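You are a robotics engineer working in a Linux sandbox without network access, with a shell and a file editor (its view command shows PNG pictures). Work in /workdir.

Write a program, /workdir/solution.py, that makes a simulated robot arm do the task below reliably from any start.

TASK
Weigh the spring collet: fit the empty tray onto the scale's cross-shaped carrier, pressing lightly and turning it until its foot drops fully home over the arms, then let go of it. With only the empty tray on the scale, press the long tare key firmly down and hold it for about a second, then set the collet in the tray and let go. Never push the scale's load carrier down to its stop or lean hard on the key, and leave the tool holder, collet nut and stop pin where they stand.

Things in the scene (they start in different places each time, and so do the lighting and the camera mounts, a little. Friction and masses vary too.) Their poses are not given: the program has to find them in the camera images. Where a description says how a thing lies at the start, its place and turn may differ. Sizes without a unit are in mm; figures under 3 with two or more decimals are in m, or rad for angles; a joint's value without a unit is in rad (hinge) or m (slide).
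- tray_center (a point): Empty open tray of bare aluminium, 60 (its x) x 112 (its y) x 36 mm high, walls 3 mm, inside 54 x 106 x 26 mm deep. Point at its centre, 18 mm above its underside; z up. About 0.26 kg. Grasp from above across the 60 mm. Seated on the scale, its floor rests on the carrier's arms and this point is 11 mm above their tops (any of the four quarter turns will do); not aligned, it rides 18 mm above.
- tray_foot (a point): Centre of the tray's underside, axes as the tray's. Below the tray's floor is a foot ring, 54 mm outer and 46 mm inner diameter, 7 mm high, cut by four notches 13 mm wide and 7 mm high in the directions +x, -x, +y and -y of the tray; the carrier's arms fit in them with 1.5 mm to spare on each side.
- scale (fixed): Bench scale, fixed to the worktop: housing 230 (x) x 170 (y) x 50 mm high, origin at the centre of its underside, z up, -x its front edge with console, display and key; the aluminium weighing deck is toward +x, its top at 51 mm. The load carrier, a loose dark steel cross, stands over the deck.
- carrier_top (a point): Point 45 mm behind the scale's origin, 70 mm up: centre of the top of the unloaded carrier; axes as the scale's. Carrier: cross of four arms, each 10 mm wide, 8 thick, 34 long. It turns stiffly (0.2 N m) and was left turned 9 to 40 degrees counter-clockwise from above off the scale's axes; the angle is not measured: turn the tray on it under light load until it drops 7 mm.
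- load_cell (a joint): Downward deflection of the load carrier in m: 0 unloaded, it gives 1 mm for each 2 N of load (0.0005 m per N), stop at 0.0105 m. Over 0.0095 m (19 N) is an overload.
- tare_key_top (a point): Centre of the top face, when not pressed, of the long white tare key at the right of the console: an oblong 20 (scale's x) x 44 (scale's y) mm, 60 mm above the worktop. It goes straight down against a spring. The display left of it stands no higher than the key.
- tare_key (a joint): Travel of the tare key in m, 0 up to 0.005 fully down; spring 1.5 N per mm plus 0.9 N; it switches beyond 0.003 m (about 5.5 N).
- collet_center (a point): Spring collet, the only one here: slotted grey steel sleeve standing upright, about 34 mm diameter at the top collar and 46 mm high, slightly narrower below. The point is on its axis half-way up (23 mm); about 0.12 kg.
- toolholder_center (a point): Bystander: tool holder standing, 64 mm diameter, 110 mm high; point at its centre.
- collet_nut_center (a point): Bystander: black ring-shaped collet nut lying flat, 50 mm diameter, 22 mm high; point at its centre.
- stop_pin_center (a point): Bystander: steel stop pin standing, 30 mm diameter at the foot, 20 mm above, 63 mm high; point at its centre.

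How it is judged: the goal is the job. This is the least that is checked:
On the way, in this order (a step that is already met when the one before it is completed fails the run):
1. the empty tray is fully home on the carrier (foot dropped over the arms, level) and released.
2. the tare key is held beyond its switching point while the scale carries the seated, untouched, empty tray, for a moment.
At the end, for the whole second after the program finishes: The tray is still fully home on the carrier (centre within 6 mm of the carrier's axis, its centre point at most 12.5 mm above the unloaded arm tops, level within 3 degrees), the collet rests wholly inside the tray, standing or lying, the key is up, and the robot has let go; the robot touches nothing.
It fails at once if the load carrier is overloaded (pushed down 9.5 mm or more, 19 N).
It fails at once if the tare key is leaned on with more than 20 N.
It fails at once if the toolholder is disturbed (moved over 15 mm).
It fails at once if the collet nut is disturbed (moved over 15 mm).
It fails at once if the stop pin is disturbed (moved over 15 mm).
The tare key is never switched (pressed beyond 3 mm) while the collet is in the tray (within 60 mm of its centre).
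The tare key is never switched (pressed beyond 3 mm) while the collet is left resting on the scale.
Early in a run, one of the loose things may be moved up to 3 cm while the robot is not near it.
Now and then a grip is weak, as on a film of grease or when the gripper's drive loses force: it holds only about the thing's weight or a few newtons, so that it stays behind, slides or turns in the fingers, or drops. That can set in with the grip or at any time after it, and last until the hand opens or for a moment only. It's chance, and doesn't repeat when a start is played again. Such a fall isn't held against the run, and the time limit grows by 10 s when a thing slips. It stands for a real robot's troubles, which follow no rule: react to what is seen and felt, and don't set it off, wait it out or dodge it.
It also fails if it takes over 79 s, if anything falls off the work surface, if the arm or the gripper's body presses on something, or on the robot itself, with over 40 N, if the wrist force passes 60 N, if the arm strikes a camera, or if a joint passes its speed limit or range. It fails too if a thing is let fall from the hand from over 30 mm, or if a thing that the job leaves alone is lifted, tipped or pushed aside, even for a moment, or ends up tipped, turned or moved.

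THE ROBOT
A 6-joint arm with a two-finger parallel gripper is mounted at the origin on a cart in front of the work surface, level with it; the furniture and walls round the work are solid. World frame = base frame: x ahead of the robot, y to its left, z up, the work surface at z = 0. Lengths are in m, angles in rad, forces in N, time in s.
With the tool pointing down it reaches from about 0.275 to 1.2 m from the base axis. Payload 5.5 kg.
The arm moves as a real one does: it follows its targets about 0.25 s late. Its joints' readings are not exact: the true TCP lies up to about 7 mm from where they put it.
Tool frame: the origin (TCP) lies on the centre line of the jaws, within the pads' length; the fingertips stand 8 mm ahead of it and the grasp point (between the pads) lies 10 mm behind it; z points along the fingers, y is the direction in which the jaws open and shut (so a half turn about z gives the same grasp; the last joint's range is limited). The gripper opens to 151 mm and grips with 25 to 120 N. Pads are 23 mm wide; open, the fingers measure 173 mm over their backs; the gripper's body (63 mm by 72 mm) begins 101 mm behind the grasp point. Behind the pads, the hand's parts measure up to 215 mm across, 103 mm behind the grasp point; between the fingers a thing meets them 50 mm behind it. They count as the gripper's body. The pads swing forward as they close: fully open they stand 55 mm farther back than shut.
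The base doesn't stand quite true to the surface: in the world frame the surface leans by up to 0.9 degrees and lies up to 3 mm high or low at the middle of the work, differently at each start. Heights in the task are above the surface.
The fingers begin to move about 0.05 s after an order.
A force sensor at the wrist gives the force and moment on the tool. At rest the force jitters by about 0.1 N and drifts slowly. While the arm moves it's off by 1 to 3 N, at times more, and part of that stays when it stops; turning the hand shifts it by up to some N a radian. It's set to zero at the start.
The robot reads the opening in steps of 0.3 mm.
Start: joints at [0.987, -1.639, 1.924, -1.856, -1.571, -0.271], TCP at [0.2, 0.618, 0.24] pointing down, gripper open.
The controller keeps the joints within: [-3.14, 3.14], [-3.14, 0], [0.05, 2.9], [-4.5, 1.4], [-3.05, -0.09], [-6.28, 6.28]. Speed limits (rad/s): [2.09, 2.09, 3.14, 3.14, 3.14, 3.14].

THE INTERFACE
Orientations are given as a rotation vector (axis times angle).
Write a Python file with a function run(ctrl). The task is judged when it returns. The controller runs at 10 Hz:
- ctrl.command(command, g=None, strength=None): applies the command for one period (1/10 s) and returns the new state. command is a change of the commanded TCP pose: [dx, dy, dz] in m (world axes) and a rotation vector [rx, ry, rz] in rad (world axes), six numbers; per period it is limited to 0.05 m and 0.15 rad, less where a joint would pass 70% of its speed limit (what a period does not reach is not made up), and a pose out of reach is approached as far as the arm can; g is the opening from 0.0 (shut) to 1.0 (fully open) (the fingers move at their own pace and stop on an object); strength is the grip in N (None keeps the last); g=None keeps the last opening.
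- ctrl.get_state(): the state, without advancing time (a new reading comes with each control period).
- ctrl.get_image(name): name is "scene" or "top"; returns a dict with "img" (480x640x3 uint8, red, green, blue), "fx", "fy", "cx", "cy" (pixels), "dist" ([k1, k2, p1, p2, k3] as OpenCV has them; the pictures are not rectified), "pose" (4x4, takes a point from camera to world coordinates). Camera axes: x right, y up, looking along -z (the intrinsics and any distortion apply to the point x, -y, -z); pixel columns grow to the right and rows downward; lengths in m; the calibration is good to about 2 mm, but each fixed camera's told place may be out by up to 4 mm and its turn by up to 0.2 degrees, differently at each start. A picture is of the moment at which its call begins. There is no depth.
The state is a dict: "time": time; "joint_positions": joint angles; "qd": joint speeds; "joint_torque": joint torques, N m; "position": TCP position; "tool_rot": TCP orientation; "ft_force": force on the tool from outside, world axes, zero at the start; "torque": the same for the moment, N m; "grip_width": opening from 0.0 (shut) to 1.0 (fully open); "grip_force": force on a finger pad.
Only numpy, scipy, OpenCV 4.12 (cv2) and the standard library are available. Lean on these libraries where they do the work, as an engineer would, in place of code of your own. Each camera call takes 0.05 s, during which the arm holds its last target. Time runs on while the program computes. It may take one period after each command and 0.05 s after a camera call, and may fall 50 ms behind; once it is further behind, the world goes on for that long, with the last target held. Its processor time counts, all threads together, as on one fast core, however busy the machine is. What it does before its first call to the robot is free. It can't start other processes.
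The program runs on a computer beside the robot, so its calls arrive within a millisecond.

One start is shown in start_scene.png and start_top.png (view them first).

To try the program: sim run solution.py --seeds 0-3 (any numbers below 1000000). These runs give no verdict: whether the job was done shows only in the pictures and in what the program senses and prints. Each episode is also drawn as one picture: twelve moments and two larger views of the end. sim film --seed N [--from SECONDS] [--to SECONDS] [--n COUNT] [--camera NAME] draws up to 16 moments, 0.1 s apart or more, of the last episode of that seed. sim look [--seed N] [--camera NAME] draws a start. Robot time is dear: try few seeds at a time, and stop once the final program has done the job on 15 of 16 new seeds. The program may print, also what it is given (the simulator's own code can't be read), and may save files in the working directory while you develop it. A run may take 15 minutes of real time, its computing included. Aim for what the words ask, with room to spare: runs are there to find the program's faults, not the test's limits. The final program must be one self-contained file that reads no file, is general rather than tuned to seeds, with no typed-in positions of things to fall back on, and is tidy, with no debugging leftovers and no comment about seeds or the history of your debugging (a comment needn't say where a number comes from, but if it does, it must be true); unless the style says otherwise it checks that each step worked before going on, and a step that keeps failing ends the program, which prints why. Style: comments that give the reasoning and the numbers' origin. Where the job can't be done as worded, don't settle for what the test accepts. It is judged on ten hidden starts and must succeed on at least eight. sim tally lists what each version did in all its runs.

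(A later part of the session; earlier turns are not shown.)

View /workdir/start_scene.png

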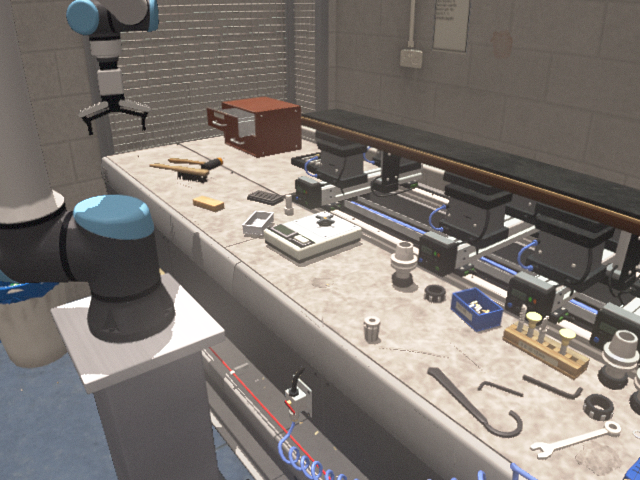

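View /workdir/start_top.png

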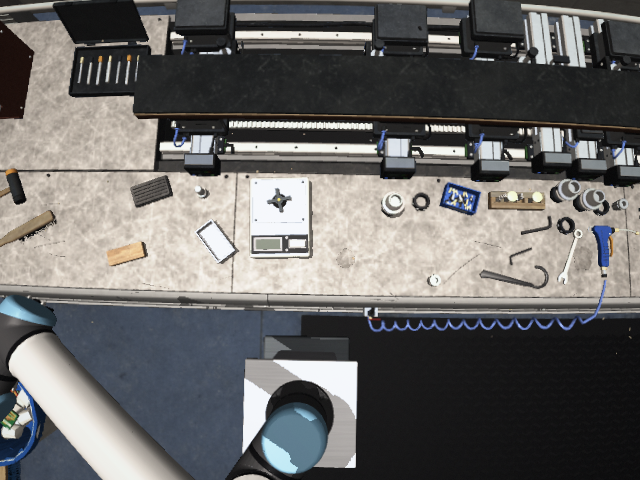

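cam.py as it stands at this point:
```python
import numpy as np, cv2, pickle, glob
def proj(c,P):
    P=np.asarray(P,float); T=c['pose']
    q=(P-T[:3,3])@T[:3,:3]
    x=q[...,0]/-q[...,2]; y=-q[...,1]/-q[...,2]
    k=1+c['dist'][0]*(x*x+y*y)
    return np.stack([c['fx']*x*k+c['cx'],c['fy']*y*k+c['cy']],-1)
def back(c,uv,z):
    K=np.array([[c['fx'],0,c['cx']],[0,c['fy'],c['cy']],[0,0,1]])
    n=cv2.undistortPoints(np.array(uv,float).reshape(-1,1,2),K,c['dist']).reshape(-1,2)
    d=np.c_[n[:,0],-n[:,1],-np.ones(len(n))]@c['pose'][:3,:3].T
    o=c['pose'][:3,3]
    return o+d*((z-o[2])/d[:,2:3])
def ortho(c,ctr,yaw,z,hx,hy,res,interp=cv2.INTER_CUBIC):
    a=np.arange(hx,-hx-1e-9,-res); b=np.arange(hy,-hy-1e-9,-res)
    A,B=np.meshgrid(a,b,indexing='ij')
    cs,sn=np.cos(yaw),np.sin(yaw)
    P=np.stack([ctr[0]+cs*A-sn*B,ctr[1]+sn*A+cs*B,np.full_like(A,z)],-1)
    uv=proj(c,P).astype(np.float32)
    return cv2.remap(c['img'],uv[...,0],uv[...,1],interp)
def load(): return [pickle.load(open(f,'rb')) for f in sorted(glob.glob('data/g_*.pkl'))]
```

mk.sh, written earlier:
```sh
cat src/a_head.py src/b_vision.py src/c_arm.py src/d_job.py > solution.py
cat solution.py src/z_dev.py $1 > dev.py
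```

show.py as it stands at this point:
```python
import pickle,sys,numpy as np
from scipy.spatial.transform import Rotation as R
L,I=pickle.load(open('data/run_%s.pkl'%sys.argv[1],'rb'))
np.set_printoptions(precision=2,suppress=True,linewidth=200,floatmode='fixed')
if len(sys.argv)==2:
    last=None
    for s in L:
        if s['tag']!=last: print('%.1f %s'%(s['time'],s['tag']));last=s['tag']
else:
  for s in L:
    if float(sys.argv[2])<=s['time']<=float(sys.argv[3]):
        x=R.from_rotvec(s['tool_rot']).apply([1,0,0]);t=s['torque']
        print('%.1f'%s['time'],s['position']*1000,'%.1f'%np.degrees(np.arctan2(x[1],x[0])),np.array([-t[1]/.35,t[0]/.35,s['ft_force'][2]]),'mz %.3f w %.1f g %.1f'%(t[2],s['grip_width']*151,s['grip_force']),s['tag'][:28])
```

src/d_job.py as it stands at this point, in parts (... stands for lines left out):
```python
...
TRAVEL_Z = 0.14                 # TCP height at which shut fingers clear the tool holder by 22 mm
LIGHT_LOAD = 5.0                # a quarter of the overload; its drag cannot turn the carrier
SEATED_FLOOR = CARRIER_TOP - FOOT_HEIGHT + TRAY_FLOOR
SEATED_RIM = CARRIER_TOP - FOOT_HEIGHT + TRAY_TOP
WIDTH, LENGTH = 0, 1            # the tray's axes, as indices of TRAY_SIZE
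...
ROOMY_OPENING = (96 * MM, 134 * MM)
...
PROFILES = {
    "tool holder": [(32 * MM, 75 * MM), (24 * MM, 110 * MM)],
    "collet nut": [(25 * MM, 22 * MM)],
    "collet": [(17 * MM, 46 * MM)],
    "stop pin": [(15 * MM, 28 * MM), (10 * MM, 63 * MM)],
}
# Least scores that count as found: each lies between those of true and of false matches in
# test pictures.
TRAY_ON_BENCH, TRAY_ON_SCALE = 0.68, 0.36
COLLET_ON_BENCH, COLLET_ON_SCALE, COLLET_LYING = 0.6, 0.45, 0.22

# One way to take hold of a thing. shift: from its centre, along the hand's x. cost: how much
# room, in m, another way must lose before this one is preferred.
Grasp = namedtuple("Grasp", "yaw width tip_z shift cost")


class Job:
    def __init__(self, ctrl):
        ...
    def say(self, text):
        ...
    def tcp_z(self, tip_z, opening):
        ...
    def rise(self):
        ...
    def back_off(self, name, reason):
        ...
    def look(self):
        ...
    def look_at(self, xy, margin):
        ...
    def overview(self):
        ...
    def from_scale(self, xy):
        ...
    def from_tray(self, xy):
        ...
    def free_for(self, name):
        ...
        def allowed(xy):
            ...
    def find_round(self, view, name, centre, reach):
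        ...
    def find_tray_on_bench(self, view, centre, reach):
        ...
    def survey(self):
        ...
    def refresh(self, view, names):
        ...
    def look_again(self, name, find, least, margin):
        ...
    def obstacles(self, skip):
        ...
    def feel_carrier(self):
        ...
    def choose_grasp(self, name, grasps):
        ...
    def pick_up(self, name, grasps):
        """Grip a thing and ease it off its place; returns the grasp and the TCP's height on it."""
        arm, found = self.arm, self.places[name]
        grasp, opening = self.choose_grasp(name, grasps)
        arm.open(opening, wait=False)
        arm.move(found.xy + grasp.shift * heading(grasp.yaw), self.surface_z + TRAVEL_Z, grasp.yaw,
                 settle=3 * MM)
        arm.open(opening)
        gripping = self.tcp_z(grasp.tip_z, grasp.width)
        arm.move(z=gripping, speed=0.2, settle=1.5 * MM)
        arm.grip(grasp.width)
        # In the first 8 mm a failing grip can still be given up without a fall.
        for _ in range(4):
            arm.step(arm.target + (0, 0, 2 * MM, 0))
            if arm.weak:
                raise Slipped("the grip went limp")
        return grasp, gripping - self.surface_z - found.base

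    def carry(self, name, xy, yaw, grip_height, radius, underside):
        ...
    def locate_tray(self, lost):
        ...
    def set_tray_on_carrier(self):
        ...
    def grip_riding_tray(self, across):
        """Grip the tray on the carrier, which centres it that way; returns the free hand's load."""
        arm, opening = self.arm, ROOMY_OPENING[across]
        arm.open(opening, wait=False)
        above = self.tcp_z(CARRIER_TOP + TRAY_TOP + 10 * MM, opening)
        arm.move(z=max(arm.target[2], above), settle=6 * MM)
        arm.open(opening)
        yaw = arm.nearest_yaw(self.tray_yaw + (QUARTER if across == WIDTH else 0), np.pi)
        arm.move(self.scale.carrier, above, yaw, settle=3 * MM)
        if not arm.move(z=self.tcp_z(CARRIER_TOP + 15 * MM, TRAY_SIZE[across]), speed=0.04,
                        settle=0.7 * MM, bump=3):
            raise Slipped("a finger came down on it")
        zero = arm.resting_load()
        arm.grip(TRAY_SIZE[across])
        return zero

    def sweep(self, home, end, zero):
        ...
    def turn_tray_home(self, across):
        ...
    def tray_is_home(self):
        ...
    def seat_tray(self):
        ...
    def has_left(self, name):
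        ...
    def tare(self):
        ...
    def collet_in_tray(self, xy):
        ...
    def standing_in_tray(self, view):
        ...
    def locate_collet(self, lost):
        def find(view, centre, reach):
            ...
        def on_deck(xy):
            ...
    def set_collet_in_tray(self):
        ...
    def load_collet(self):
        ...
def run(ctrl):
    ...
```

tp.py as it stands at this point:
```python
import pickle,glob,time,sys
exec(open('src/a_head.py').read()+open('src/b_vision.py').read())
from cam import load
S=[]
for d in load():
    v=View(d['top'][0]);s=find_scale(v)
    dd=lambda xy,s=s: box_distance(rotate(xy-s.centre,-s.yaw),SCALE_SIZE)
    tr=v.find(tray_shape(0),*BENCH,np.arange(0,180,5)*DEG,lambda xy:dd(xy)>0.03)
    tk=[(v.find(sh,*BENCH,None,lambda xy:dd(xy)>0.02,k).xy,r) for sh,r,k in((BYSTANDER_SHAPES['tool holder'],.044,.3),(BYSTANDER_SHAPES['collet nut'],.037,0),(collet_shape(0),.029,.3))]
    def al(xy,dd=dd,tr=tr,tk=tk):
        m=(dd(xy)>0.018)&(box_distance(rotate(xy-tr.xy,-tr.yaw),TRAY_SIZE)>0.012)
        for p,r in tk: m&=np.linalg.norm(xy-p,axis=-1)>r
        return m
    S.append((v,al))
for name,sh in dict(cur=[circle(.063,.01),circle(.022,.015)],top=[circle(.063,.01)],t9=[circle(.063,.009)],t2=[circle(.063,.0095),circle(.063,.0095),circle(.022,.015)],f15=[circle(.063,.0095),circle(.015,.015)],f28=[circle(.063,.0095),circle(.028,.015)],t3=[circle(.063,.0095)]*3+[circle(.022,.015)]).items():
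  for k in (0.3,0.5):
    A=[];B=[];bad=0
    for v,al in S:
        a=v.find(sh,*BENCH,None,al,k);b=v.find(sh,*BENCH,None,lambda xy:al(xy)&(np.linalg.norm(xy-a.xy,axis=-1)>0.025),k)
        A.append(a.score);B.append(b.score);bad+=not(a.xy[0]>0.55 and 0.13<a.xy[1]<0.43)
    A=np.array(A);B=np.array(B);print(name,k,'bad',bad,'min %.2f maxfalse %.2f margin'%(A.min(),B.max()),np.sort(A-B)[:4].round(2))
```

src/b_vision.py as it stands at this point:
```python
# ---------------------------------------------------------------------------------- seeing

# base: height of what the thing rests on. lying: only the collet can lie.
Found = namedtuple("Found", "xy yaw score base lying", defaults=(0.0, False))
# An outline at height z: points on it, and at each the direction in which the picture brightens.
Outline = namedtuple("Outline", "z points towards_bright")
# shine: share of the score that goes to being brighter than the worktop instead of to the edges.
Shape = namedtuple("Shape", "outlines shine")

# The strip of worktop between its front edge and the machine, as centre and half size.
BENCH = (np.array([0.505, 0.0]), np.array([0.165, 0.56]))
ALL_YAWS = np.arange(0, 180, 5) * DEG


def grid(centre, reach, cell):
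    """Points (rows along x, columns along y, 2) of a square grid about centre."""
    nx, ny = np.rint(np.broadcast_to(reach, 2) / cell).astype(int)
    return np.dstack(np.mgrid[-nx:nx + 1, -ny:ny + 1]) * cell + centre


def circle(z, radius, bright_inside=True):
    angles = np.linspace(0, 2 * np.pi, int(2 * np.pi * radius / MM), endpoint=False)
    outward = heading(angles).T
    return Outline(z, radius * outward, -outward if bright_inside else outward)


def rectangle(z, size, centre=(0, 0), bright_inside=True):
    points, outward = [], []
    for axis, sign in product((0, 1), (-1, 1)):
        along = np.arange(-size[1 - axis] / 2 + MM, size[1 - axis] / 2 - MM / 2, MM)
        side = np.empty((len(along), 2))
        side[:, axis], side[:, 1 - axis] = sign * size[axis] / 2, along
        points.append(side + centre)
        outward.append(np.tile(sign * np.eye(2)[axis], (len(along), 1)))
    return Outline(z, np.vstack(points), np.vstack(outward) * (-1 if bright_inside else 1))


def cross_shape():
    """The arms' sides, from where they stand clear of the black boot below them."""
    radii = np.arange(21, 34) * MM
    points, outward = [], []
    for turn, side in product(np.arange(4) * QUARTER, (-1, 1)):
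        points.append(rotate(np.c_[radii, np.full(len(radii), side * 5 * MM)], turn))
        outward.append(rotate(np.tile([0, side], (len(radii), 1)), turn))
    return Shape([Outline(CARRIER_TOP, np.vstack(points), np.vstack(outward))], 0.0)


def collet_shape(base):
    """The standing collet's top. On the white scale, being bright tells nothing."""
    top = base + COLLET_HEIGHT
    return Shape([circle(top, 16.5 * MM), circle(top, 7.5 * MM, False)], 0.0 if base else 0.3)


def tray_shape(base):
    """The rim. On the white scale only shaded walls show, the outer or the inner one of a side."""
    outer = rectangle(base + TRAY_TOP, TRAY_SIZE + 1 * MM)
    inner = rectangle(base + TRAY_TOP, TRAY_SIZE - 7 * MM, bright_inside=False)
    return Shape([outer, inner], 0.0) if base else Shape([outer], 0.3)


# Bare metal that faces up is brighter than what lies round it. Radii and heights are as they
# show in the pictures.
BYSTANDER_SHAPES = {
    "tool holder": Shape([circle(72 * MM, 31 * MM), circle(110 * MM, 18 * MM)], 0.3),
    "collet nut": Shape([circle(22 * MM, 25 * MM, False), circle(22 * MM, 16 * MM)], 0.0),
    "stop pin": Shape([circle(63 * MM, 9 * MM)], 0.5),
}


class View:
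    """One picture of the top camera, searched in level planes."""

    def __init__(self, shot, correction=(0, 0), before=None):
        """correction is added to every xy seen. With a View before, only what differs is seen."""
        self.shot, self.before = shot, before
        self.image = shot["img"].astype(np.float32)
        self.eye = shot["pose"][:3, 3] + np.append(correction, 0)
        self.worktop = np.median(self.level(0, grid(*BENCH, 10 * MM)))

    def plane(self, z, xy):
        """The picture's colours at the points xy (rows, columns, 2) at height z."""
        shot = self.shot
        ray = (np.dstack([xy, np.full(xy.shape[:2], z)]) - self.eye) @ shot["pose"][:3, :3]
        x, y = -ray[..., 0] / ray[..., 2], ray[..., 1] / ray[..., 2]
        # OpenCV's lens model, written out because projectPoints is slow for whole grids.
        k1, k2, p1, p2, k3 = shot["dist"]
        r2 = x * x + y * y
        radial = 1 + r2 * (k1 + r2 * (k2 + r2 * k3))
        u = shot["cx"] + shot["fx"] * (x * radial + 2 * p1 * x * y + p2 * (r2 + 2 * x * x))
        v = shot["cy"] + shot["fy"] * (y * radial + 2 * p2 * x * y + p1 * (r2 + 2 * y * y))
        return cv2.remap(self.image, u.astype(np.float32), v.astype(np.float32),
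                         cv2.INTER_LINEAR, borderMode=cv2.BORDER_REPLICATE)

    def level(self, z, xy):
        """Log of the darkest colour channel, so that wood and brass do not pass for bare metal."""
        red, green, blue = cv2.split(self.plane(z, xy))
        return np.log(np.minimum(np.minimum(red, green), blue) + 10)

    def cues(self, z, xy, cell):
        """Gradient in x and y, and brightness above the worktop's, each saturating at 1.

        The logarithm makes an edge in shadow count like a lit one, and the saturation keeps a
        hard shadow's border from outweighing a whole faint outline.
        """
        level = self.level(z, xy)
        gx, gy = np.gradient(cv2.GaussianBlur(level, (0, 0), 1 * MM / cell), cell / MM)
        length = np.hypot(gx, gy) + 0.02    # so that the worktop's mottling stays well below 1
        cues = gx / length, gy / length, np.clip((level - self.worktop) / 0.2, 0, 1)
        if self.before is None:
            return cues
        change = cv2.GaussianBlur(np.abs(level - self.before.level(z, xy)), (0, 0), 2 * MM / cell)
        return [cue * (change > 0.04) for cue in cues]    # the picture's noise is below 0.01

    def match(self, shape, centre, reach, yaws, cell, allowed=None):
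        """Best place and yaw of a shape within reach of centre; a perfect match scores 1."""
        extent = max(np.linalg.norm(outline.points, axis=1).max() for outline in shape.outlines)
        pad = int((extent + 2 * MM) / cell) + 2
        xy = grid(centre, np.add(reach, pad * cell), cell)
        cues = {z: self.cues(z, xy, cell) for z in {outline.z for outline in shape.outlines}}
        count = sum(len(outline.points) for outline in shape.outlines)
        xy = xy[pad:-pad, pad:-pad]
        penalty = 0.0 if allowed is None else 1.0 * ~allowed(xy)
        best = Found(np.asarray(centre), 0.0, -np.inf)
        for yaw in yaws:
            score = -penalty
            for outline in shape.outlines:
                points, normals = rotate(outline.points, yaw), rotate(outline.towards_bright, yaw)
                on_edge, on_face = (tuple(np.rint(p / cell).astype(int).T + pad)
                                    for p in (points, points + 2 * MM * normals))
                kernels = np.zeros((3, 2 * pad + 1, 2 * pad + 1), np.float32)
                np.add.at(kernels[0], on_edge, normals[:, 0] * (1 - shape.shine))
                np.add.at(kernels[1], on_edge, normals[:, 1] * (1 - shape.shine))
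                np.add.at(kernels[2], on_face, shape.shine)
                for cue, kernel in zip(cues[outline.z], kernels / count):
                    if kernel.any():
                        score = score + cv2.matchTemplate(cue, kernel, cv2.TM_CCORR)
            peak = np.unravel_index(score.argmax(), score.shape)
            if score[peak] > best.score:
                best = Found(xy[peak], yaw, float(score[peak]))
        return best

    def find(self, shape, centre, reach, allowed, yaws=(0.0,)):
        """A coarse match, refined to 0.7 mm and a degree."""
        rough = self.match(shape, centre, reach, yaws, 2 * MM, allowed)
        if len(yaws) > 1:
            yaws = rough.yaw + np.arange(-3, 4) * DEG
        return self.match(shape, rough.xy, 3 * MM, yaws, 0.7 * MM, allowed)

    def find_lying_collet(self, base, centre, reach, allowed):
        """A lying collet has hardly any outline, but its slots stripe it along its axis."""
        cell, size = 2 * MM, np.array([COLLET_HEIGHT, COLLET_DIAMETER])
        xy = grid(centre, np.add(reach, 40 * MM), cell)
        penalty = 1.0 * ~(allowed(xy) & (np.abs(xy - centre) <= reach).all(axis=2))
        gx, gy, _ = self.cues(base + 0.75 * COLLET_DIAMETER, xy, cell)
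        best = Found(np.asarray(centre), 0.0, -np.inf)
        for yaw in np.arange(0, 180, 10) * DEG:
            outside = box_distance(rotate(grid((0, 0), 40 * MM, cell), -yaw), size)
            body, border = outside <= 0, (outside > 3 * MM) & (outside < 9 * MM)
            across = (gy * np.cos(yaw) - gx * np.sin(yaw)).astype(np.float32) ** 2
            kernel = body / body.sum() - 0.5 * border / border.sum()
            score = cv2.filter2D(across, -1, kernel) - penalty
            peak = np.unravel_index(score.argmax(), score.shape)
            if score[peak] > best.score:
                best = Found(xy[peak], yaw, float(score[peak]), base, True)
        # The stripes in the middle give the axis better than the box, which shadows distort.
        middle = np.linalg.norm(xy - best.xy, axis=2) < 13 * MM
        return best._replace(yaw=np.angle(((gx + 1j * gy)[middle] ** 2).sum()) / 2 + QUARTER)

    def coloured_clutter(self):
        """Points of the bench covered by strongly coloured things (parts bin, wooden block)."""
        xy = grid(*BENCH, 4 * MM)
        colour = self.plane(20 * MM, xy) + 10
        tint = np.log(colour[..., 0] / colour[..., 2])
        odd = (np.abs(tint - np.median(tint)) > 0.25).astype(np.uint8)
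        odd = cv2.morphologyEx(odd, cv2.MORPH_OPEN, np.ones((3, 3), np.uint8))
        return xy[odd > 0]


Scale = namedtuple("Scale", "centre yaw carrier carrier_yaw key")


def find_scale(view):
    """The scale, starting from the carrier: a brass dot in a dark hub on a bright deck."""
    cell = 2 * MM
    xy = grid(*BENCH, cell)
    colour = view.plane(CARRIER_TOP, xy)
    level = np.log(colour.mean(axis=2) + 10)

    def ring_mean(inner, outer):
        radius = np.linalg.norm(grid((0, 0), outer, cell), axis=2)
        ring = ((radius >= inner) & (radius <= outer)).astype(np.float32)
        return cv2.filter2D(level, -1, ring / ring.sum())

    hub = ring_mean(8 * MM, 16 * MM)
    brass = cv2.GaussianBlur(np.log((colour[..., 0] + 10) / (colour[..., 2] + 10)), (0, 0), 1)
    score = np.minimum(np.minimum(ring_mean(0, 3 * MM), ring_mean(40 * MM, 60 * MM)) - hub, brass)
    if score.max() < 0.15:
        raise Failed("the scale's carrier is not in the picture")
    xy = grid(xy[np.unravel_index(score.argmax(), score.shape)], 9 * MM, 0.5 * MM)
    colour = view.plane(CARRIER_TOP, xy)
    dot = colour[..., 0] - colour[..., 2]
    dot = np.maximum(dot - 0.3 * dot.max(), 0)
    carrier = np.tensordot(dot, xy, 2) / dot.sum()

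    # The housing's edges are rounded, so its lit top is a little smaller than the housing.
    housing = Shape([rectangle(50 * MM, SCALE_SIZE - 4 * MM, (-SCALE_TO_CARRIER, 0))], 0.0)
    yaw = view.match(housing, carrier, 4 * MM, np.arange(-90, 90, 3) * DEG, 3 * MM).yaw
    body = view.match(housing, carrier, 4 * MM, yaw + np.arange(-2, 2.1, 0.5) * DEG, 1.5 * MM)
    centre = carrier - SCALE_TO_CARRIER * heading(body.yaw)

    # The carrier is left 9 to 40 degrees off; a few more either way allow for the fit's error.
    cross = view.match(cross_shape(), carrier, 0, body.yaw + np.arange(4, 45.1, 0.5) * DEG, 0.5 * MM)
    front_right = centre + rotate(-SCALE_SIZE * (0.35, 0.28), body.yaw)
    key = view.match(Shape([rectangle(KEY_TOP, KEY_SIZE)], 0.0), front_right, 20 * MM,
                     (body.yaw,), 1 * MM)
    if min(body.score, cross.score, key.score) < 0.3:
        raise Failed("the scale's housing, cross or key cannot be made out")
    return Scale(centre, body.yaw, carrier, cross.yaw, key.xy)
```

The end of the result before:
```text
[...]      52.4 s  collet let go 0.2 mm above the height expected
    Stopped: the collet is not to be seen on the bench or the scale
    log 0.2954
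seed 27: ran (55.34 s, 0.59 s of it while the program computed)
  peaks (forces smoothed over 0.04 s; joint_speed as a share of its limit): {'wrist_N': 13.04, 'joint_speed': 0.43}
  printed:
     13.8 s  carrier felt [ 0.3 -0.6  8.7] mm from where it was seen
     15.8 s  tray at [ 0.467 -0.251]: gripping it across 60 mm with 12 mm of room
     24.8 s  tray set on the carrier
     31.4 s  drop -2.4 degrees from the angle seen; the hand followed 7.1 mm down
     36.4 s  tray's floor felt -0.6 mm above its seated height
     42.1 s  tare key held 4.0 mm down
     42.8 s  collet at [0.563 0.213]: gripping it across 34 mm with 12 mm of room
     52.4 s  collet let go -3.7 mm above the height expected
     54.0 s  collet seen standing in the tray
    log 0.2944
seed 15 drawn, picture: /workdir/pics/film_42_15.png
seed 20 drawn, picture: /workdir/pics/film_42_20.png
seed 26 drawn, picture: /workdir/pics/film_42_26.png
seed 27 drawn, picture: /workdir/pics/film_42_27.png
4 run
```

```bash
cd /workdir; cat > tq.py <<'E'
import pickle,glob,sys
exec(open('solution.py').read())
from cam import load,ortho
O=[]
for k in sys.argv[1:]:
    L,I=pickle.load(open('data/run_%s.pkl'%k,'rb'));v0=View(I[0][2]);s=find_scale(v0)
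    for t,n,im in I[-2:]:
        v=View(im);ch=View(im,before=v0)
        al=lambda xy:np.linalg.norm(xy-s.carrier,axis=-1)<0.02
        a=v.find(collet_shape(0.073),s.carrier,0.03,al);b=ch.find(tray_shape(0.06),s.centre,0.14,None,ALL_YAWS)
        print(k,'%.1f'%t,'collet %.2f'%a.score,((a.xy-s.carrier)*1000).round(),'lying %.2f'%ch.find_lying_collet(0.073,s.carrier,0.03,al).score,'tray %.2f'%b.score,((b.xy-s.carrier)*1000).round())
        O.append(ortho(im,s.carrier,0,0.11,0.09,0.09,0.0005)[...,::-1])
O+=[O[0]*0]*(-len(O)%4)
cv2.imwrite('t.png',np.vstack([np.hstack(O[i:i+4]) for i in range(0,len(O),4)]))
E
python3 tq.py 0.3143 0.3044 0.2954 0.2944 0.3325 0.3005
```

View /workdir/t.png

```text
0.3143 58.6 collet 0.28 [-16.   9.] lying 0.28 tray 0.34 [ 1. -0.]
0.3143 62.2 collet 0.69 [-1.  5.] lying 0.23 tray 0.54 [ 0. -1.]
0.3044 15.6 collet 0.13 [18.  5.] lying 0.00 tray 0.25 [-165.  -81.]
0.3044 33.9 collet 0.14 [ 2. -2.] lying 0.17 tray 0.35 [ -8. -10.]
0.2954 54.1 collet 0.44 [ 3. -1.] lying 0.19 tray 0.44 [ 1. -0.]
0.2954 56.7 collet 0.45 [ 3. -1.] lying 0.19 tray 0.45 [1. 0.]
0.2944 42.9 collet 0.27 [-5. 11.] lying 0.25 tray 0.26 [ 1. -0.]
0.2944 54.0 collet 0.46 [1. 1.] lying 0.26 tray 0.42 [ 1. -1.]
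0.3325 53.0 collet 0.26 [-1.  3.] lying 0.28 tray 0.22 [0. 1.]
0.3325 63.7 collet 0.55 [1. 0.] lying 0.26 tray 0.41 [ 1. -1.]
0.3005 15.1 collet 0.20 [9. 7.] lying 0.31 tray 0.20 [  5. -76.]
0.3005 40.1 collet 0.20 [12. 11.] lying 0.19 tray 0.22 [-177. -134.]
```

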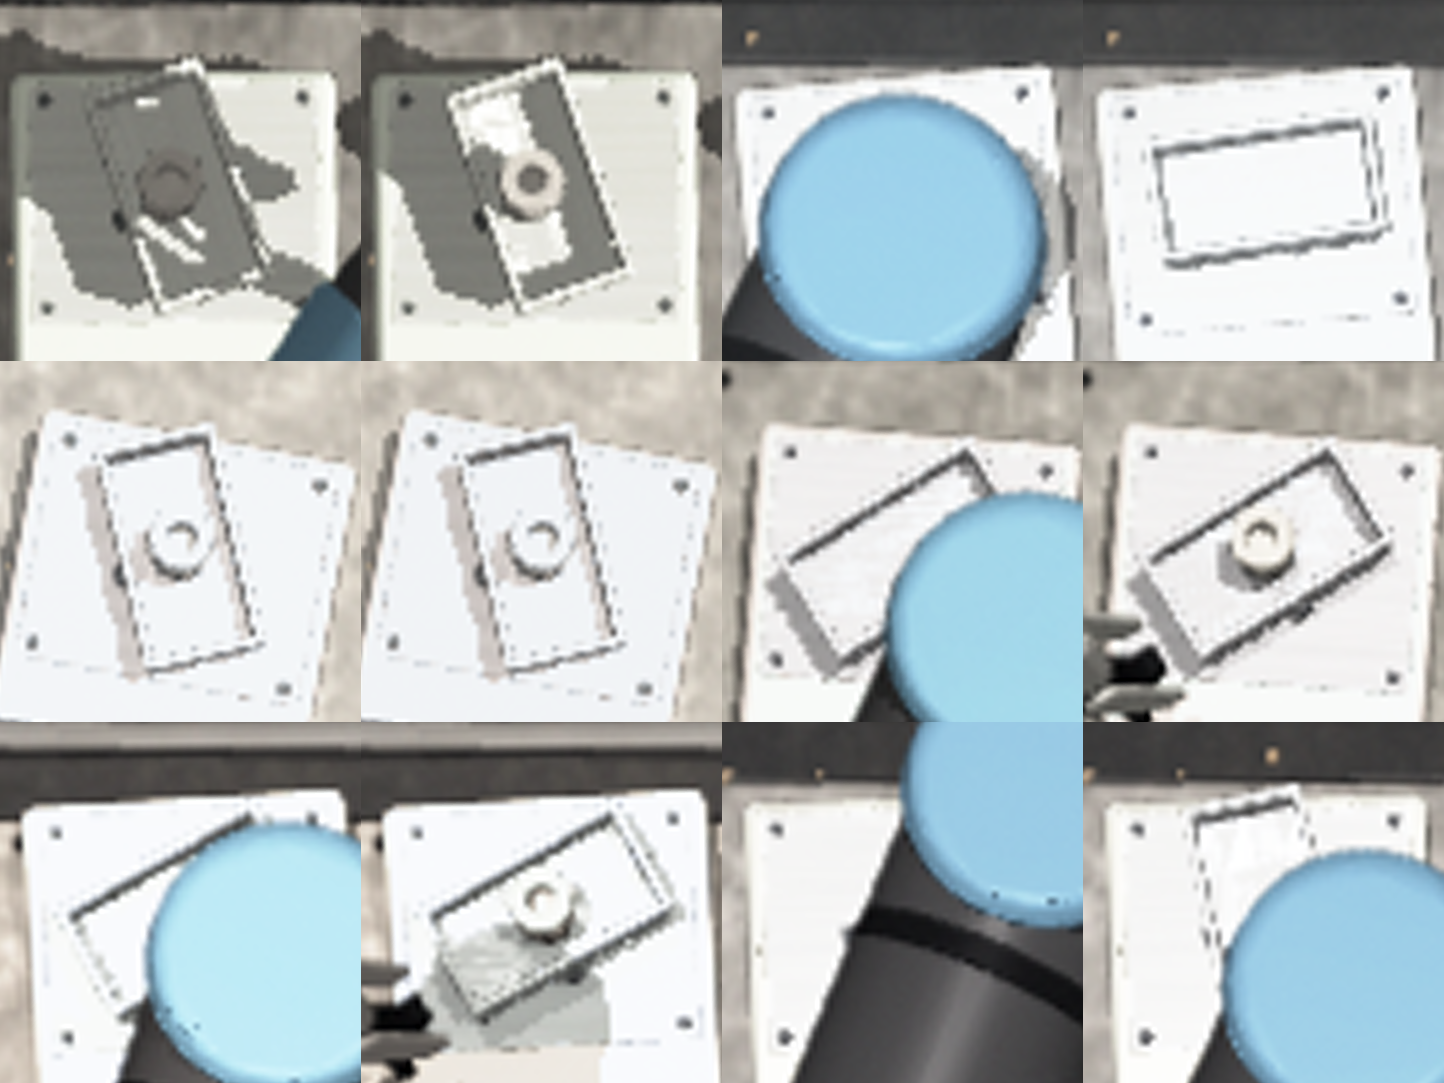

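```bash
cd /workdir; python3 - <<'E'
s=open('src/d_job.py').read()
s=s.replace("TRAY_ON_SCALE = 0.68, 0.36","TRAY_ON_SCALE = 0.68, 0.25").replace("0.6, 0.45, 0.22","0.6, 0.36, 0.22")
s=s.replace("""        arm.open(opening, wait=False)
        above =""","""        arm.open(max(opening, arm.opening), wait=False)    # narrowing must wait until it is clear
        above =""")
open('src/d_job.py','w').write(s)
E
cat > hook3.py <<'E'
PLAN={'0.3044':('tray',0.75),'0.3234':('tray',0.1),'0.2954':('collet',0.25),'0.2944':('collet',0.6)}
def HOOK(w,g):
    import sys
    what,frac=PLAN.get('%.4f'%w.I[0][2]['pose'][0,3],(None,0))
    fr=sys._getframe(1)
    while fr and fr.f_code.co_name!='carry': fr=fr.f_back
    if w.n==0 and fr and fr.f_locals['name']==what and 'path' in fr.f_locals:
        p=fr.f_locals['path'][:,0];q=w.L[-1]['position'][:2]
        if np.linalg.norm(q-p[0])>frac*np.linalg.norm(p[-1]-p[0]): w.n=1;print('STAGED DROP',w.L[-1]['time'],w.L[-1]['position'])
    if 0<w.n<3:
        w.n+=1;return w.L[-1]['grip_width']+0.02
    return g
E
sh mk.sh hook3.py; sim run dev.py --seeds 26,10,15,27
```

```text
seed 26: ran (67.9 s, 1.25 s of it while the program computed)
  peaks (forces smoothed over 0.04 s; joint_speed as a share of its limit): {'wrist_N': 15.1, 'joint_speed': 0.44}
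  printed:
     13.5 s  carrier felt [ 7.4 -5.1  2.4] mm from where it was seen
     15.6 s  tray at [ 0.499 -0.269]: gripping it across 112 mm with 12 mm of room
    STAGED DROP 21.3333 [ 0.58935443 -0.08098733  0.14015272]
     21.7 s  tray: it slid out of the fingers
     25.3 s  tray at [ 0.61  -0.057]: gripping it across 60 mm with 9 mm of room
     34.4 s  tray set on the carrier
     40.9 s  drop -3.4 degrees from the angle seen; the hand followed 6.7 mm down
     45.8 s  tray's floor felt 0.2 mm above its seated height
     51.2 s  tare key held 4.5 mm down
     52.1 s  collet at [0.416 0.275]: gripping it across 34 mm with 12 mm of room
     62.2 s  collet let go -0.5 mm above the height expected
    Stopped: the collet is not to be seen on the bench or the scale
    log 0.3044
seed 10: ran (68.68 s, 1.07 s of it while the program computed)
  peaks (forces smoothed over 0.04 s; joint_speed as a share of its limit): {'wrist_N': 11.81, 'joint_speed': 0.58}
  printed:
     13.2 s  carrier felt [ 2.4 -3.4  5.5] mm from where it was seen
     14.8 s  tray at [ 0.432 -0.379]: gripping it across 60 mm with 12 mm of room
    STAGED DROP 19.875 [ 0.45232217 -0.32856734  0.12023691]
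     20.3 s  tray: it slid out of the fingers
     24.3 s  tray at [ 0.471 -0.283]: gripping it across 60 mm with 12 mm of room
     34.5 s  tray set on the carrier
     40.9 s  drop -3.4 degrees from the angle seen; the hand followed 6.9 mm down
     45.8 s  tray's floor felt 0.1 mm above its seated height
     51.2 s  tare key held 4.2 mm down
     52.1 s  collet at [0.359 0.317]: gripping it across 34 mm with 12 mm of room
     62.9 s  collet let go -5.5 mm above the height expected
    Stopped: the collet is not to be seen on the bench or the scale
    log 0.3234
seed 15: ran (54.1 s, 0.95 s of it while the program computed)
  peaks (forces smoothed over 0.04 s; joint_speed as a share of its limit): {'wrist_N': 12.85, 'joint_speed': 0.51}
  printed:
     13.9 s  carrier felt [ 4.3 -4.4  1.5] mm from where it was seen
     15.7 s  tray at [0.36  0.278]: gripping it across 60 mm with 12 mm of room
     25.5 s  tray set on the carrier
     31.9 s  drop -3.4 degrees from the angle seen; the hand followed 6.8 mm down
     37.1 s  tray's floor felt 0.1 mm above its seated height
     42.8 s  tare key held 4.4 mm down
     43.4 s  collet at [ 0.58  -0.283]: gripping it across 34 mm with 8 mm of room
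    STAGED DROP 48.4917 [ 0.56974681 -0.2137791   0.15169133]
     48.9 s  collet: it slid out of the fingers
    Stopped: the collet is not to be seen on the bench or the scale
    log 0.2954
seed 27: ran (52.78 s, 0.72 s of it while the program computed)
  peaks (forces smoothed over 0.04 s; joint_speed as a share of its limit): {'wrist_N': 13.02, 'joint_speed': 0.43}
  printed:
     13.4 s  carrier felt [ 0.3 -0.6  8.7] mm from where it was seen
     15.5 s  tray at [ 0.467 -0.251]: gripping it across 60 mm with 12 mm of room
     24.6 s  tray set on the carrier
     31.2 s  drop -2.4 degrees from the angle seen; the hand followed 7.1 mm down
     36.3 s  tray's floor felt -0.5 mm above its seated height
     42.1 s  tare key held 4.2 mm down
     42.8 s  collet at [0.563 0.213]: gripping it across 34 mm with 12 mm of room
    STAGED DROP 47.95 [0.5705392  0.10923831 0.15881242]
     48.4 s  collet: it slid out of the fingers
     51.4 s  collet seen in the tray
    log 0.2944
seed 10 drawn, picture: /workdir/pics/film_46_10.png
seed 15 drawn, picture: /workdir/pics/film_46_15.png
seed 26 drawn, picture: /workdir/pics/film_46_26.png
seed 27 drawn, picture: /workdir/pics/film_46_27.png
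4 run
```

```bash
cd /workdir; python3 tq.py 0.3044 0.3234 0.2954 0.2944; python3 - <<'E'
from cam import *
o=[ortho(pickle.load(open('data/run_%s.pkl'%k,'rb'))[1][-1][2],(0.53,0),0,0.03,0.22,0.55,0.001)[...,::-1] for k in '0.3044 0.3234 0.2954 0.2944'.split()]
cv2.imwrite('s.png',np.vstack(o))
E
```

View /workdir/t.png

View /workdir/s.png

```text
0.3044 63.8 collet 0.31 [1. 3.] lying 0.21 tray 0.55 [0. 0.]
0.3044 66.4 collet 0.28 [1. 3.] lying 0.21 tray 0.56 [0. 0.]
0.3234 64.6 collet 0.36 [ 3. -1.] lying 0.19 tray 0.42 [ 1. -1.]
0.3234 67.1 collet 0.36 [ 3. -1.] lying 0.19 tray 0.43 [ 1. -1.]
0.2954 43.5 collet 0.25 [-5. 15.] lying 0.20 tray 0.28 [2. 0.]
0.2954 52.5 collet 0.15 [ 1. -5.] lying 0.15 tray 0.42 [ 1. -0.]
0.2944 42.9 collet 0.24 [-7. 13.] lying 0.25 tray 0.26 [1. 0.]
0.2944 51.4 collet 0.34 [ 10. -15.] lying 0.31 tray 0.44 [ 1. -1.]
```

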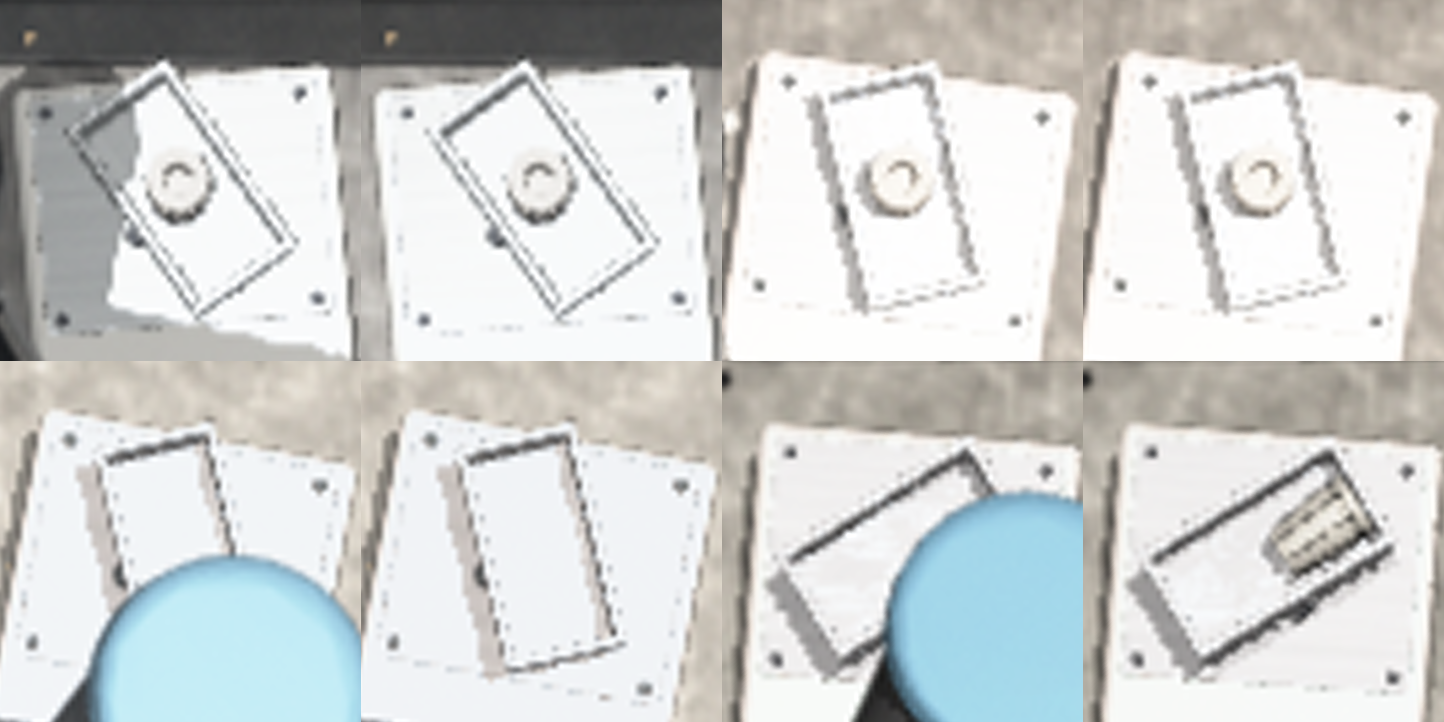

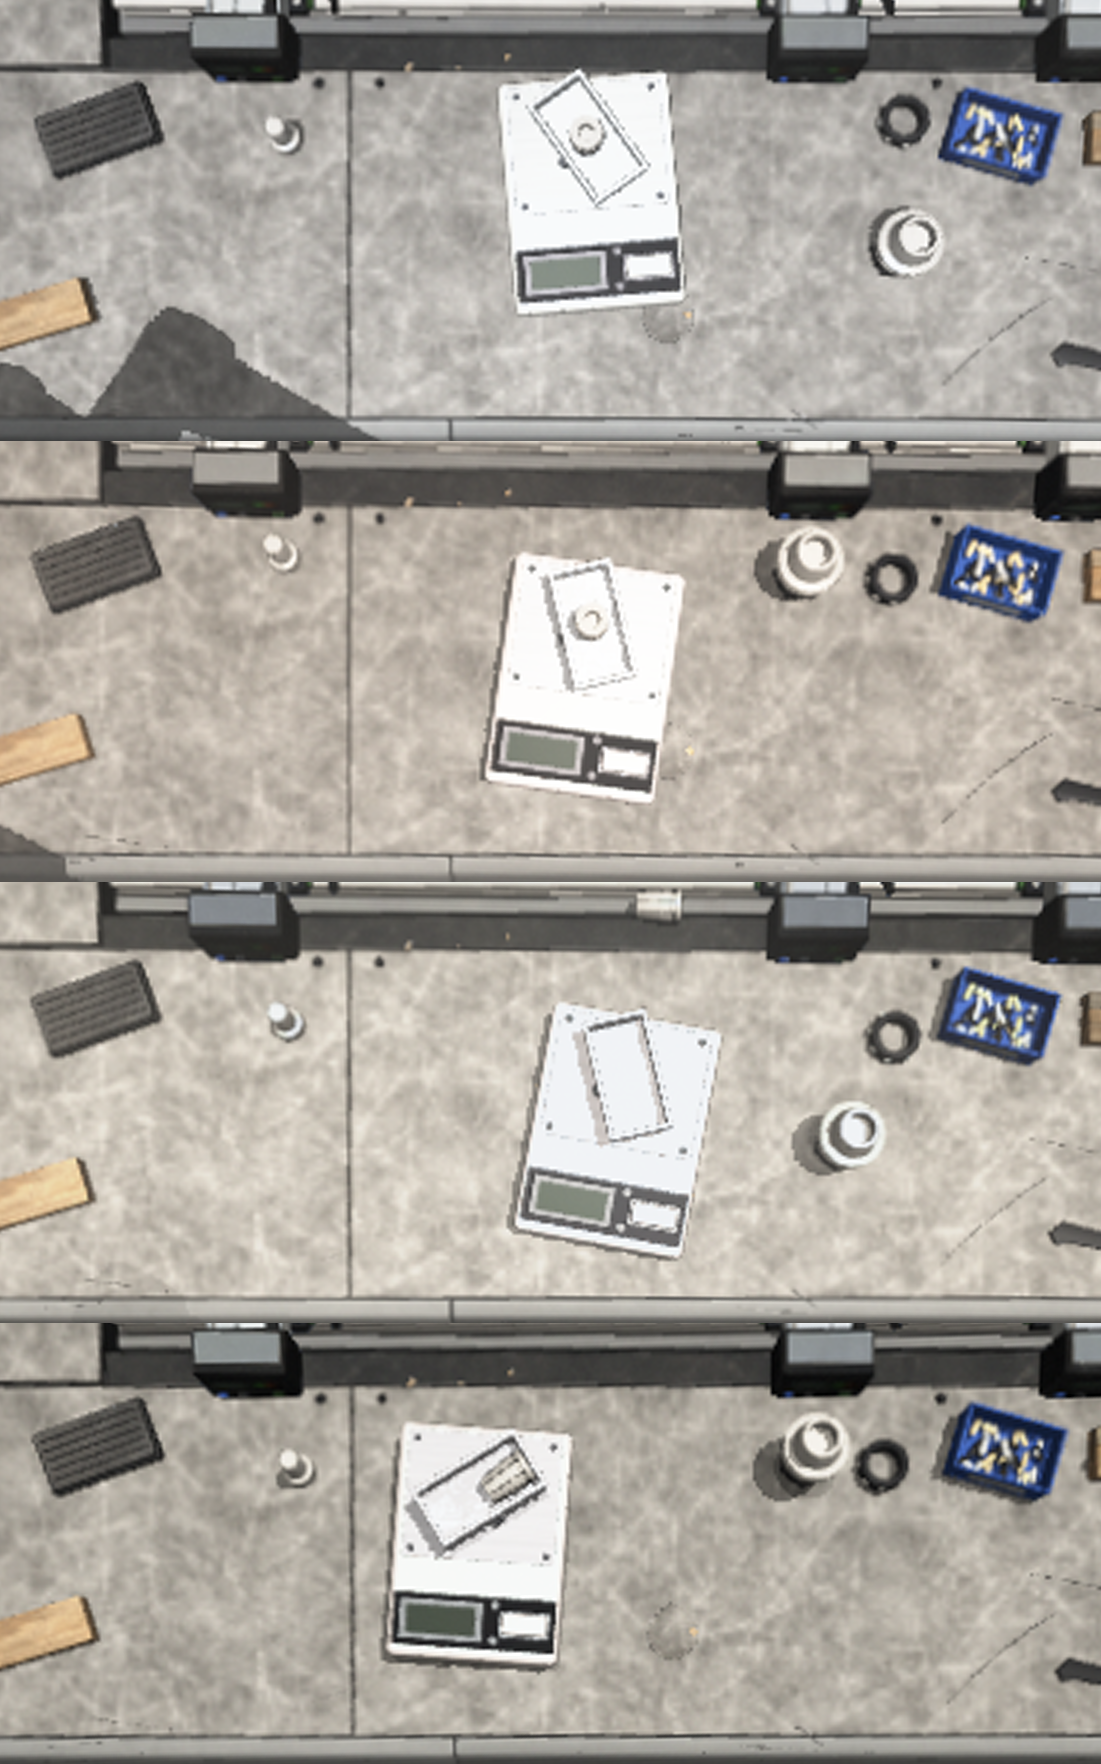

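```bash
cd /workdir; cat > tc.py <<'E'
import pickle,glob,sys
exec(open('solution.py').read())
S=[]
for k,idx,pos in (('0.3044',-1,1),('0.3044',-2,1),('0.3234',-1,1),('0.3234',-2,1),('0.3143',-1,1),('0.3143',-2,1),('0.3325',-1,1),('0.2954',-1,0),('0.2944',-1,0)):
    L,I=pickle.load(open('data/run_%s.pkl'%k,'rb'));v0=View(I[0][2]);s=find_scale(v0);v=View(I[idx][2]);ch=View(I[idx][2],before=v0)
    tr=ch.find(tray_shape(0.063),s.carrier,0.004,None,ALL_YAWS);S.append((v,ch,s,tr,k))
def shapes(b):
  top=b+0.046
  return dict(cur=[circle(top,.0165),circle(top,.0075,False)],
   ring=[circle(top,.0155),circle(top,.0075,False),circle(top-.01,.02,False)],
   ring2=[circle(top,.015),circle(top,.0075,False),circle(top-.005,.019,False)],
   ring3=[circle(top,.015),circle(top,.0075,False),circle(top-.015,.02,False)],
   hole=[circle(top,.0155),circle(top,.008,False),circle(top,.008,False),circle(top-.01,.019,False)],
   hole2=[circle(top,.008,False),circle(top,.008,False),circle(top-.01,.019,False)])
for n in shapes(0):
    a=[];b=[]
    for v,ch,s,tr,k in S:
        ft=lambda xy:box_distance(rotate(xy-tr.xy,-tr.yaw),TRAY_SIZE)
        a.append(v.find(Shape(shapes(.073)[n],0),s.carrier,.05,lambda xy:ft(xy)<-.017).score)
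        b.append(ch.find(Shape(shapes(.051)[n],0),s.centre,.14,lambda xy:(ft(xy)>.015)&(box_distance(rotate(xy-s.centre,-s.yaw),SCALE_SIZE)<0)).score)
    print(n,np.round(a,2),'deck',np.round(b,2))
for v,ch,s,tr,k in S:
    ft=lambda xy:box_distance(rotate(xy-tr.xy,-tr.yaw),TRAY_SIZE);fs=lambda xy:box_distance(rotate(xy-s.centre,-s.yaw),SCALE_SIZE)
    print(k,'lying false: deck %.2f bench %.2f'%(ch.find_lying_collet(.051,s.centre,.14,lambda xy:(ft(xy)>.015)&(fs(xy)<0)).score,ch.find_lying_collet(0,*BENCH,lambda xy:(ft(xy)>.012)&(fs(xy)>.015)).score))
E
python3 tc.py
```

```text
cur [0.28 0.31 0.36 0.36 0.69 0.3  0.55 0.25 0.4 ] deck [0.12 0.29 0.13 0.25 0.35 0.35 0.41 0.12 0.17]
ring [0.41 0.38 0.33 0.32 0.44 0.26 0.4  0.16 0.22] deck [0.11 0.23 0.13 0.13 0.18 0.19 0.26 0.11 0.12]
ring2 [0.46 0.45 0.37 0.36 0.41 0.32 0.38 0.17 0.29] deck [0.11 0.24 0.12 0.13 0.2  0.19 0.21 0.1  0.12]
ring3 [0.43 0.43 0.35 0.35 0.42 0.29 0.41 0.14 0.24] deck [0.1  0.24 0.13 0.13 0.21 0.2  0.25 0.1  0.1 ]
hole [0.46 0.46 0.39 0.39 0.49 0.3  0.43 0.1  0.24] deck [0.07 0.28 0.09 0.18 0.21 0.21 0.31 0.06 0.08]
hole2 [0.53 0.53 0.46 0.45 0.43 0.43 0.37 0.08 0.26] deck [0.07 0.46 0.07 0.32 0.28 0.31 0.42 0.06 0.07]
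0.3044 lying false: deck 0.09 bench 0.12
0.3044 lying false: deck 0.41 bench 0.32
0.3234 lying false: deck 0.14 bench 0.09
0.3234 lying false: deck 0.23 bench 0.29
0.3143 lying false: deck 0.19 bench 0.17
0.3143 lying false: deck 0.25 bench 0.36
0.3325 lying false: deck 0.31 bench 0.36
0.2954 lying false: deck 0.12 bench 0.14
0.2944 lying false: deck 0.19 bench 0.19
```

```bash
cd /workdir; python3 - <<'E'
s=open('src/b_vision.py').read()
a=s.index('def collet_shape');b=s.index('def tray_shape')
s=s[:a]+'''def collet_shape(base):
    """The standing collet's top and bore.

    On the white scale its top hardly stands out, so there the bore counts double and the dark
    flank below the top is added.
    """
    top = base + COLLET_HEIGHT
    if not base:
        return Shape([circle(top, 16.5 * MM), circle(top, 7.5 * MM, False)], 0.3)
    bore, flank = circle(top, 8 * MM, False), circle(top - 10 * MM, 19 * MM, False)
    return Shape([circle(top, 15.5 * MM), bore, bore, flank], 0.0)


'''+s[b:]
open('src/b_vision.py','w').write(s)
s=open('src/d_job.py').read()
s=s.replace("0.6, 0.36, 0.22","0.6, 0.3, 0.23")
open('src/d_job.py','w').write(s)
E
sed -i "1s/.*/PLAN={'0.3044':('collet',0.03),'0.3234':('collet',0.68),'0.2971':('collet',0.3)}/" hook3.py; sh mk.sh hook3.py; sim run dev.py --seeds 26,10,5,100
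```

```text
seed 26: ran (68.44 s, 1.29 s of it while the program computed)
  peaks (forces smoothed over 0.04 s; joint_speed as a share of its limit): {'wrist_N': 15.09, 'joint_speed': 0.53}
  printed:
     13.5 s  carrier felt [ 7.4 -5.1  2.5] mm from where it was seen
     15.6 s  tray at [ 0.499 -0.269]: gripping it across 112 mm with 12 mm of room
     25.1 s  tray set on the carrier
     32.7 s  drop -2.4 degrees from the angle seen; the hand followed 6.9 mm down
     37.8 s  tray's floor felt 0.4 mm above its seated height
     43.1 s  tare key held 4.4 mm down
     44.0 s  collet at [0.416 0.275]: gripping it across 34 mm with 12 mm of room
    STAGED DROP 48.8083 [0.42309627 0.26428297 0.15133018]
     49.2 s  collet: it slid out of the fingers
     52.0 s  collet at [0.369 0.262]: gripping it across 46 mm with 12 mm of room
     62.6 s  collet let go 0.1 mm above the height expected
     66.8 s  collet seen in the tray
    log 0.3044
seed 10: ran (64.27 s, 0.77 s of it while the program computed)
  peaks (forces smoothed over 0.04 s; joint_speed as a share of its limit): {'wrist_N': 11.52, 'joint_speed': 0.45}
  printed:
     13.3 s  carrier felt [ 2.4 -3.4  5.5] mm from where it was seen
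     14.9 s  tray at [ 0.432 -0.379]: gripping it across 60 mm with 12 mm of room
     23.6 s  tray set on the carrier
     30.1 s  drop -3.4 degrees from the angle seen; the hand followed 6.9 mm down
     35.0 s  tray's floor felt 0.1 mm above its seated height
     40.4 s  tare key held 4.3 mm down
     41.5 s  collet at [0.359 0.317]: gripping it across 34 mm with 12 mm of room
    STAGED DROP 47.3917 [0.49755196 0.07021247 0.15589881]
     47.8 s  collet: it slid out of the fingers
     51.4 s  collet at [0.527 0.018]: gripping it across 34 mm with 12 mm of room
     61.3 s  collet let go -2.9 mm above the height expected
     62.9 s  collet seen standing in the tray
    log 0.3234
seed 5: ran (68.93 s, 1.38 s of it while the program computed)
  peaks (forces smoothed over 0.04 s; joint_speed as a share of its limit): {'wrist_N': 15.78, 'joint_speed': 0.51}
  printed:
     13.5 s  carrier felt [ 4.1 -0.3  5.6] mm from where it was seen
     15.8 s  tray at [ 0.512 -0.336]: gripping it across 112 mm with 12 mm of room
     25.8 s  tray set on the carrier
     33.0 s  drop -3.4 degrees from the angle seen; the hand followed 7.3 mm down
     38.2 s  tray's floor felt -0.2 mm above its seated height
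     43.7 s  tare key held 4.6 mm down
     44.4 s  collet at [0.367 0.361]: gripping it across 34 mm with 12 mm of room
    STAGED DROP 49.7833 [0.42877335 0.27853686 0.15567655]
     50.2 s  collet: it slid out of the fingers
     53.0 s  collet at [0.539 0.254]: gripping it across 46 mm with 8 mm of room
     63.5 s  collet let go -3.8 mm above the height expected
     67.3 s  collet seen in the tray
    log 0.2971
seed 100: ran (56.64 s, 0.59 s of it while the program computed)
  peaks (forces smoothed over 0.04 s; joint_speed as a share of its limit): {'wrist_N': 11.05, 'joint_speed': 0.43}
  printed:
     14.9 s  carrier felt [5.  4.  3.4] mm from where it was seen
     16.2 s  tray at [0.366 0.287]: gripping it across 60 mm with 12 mm of room
     25.5 s  tray set on the carrier
     31.9 s  drop -4.4 degrees from the angle seen; the hand followed 7.2 mm down
     36.9 s  tray's floor felt 0.1 mm above its seated height
     42.2 s  tare key held 4.2 mm down
     43.2 s  collet at [ 0.528 -0.314]: gripping it across 34 mm with 12 mm of room
     53.7 s  collet let go -2.9 mm above the height expected
     55.3 s  collet seen standing in the tray
    log 0.3003
seed 5 drawn, picture: /workdir/pics/film_50_5.png
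seed 10 drawn, picture: /workdir/pics/film_50_10.png
seed 26 drawn, picture: /workdir/pics/film_50_26.png
seed 100 drawn, picture: /workdir/pics/film_50_100.png
4 run
```

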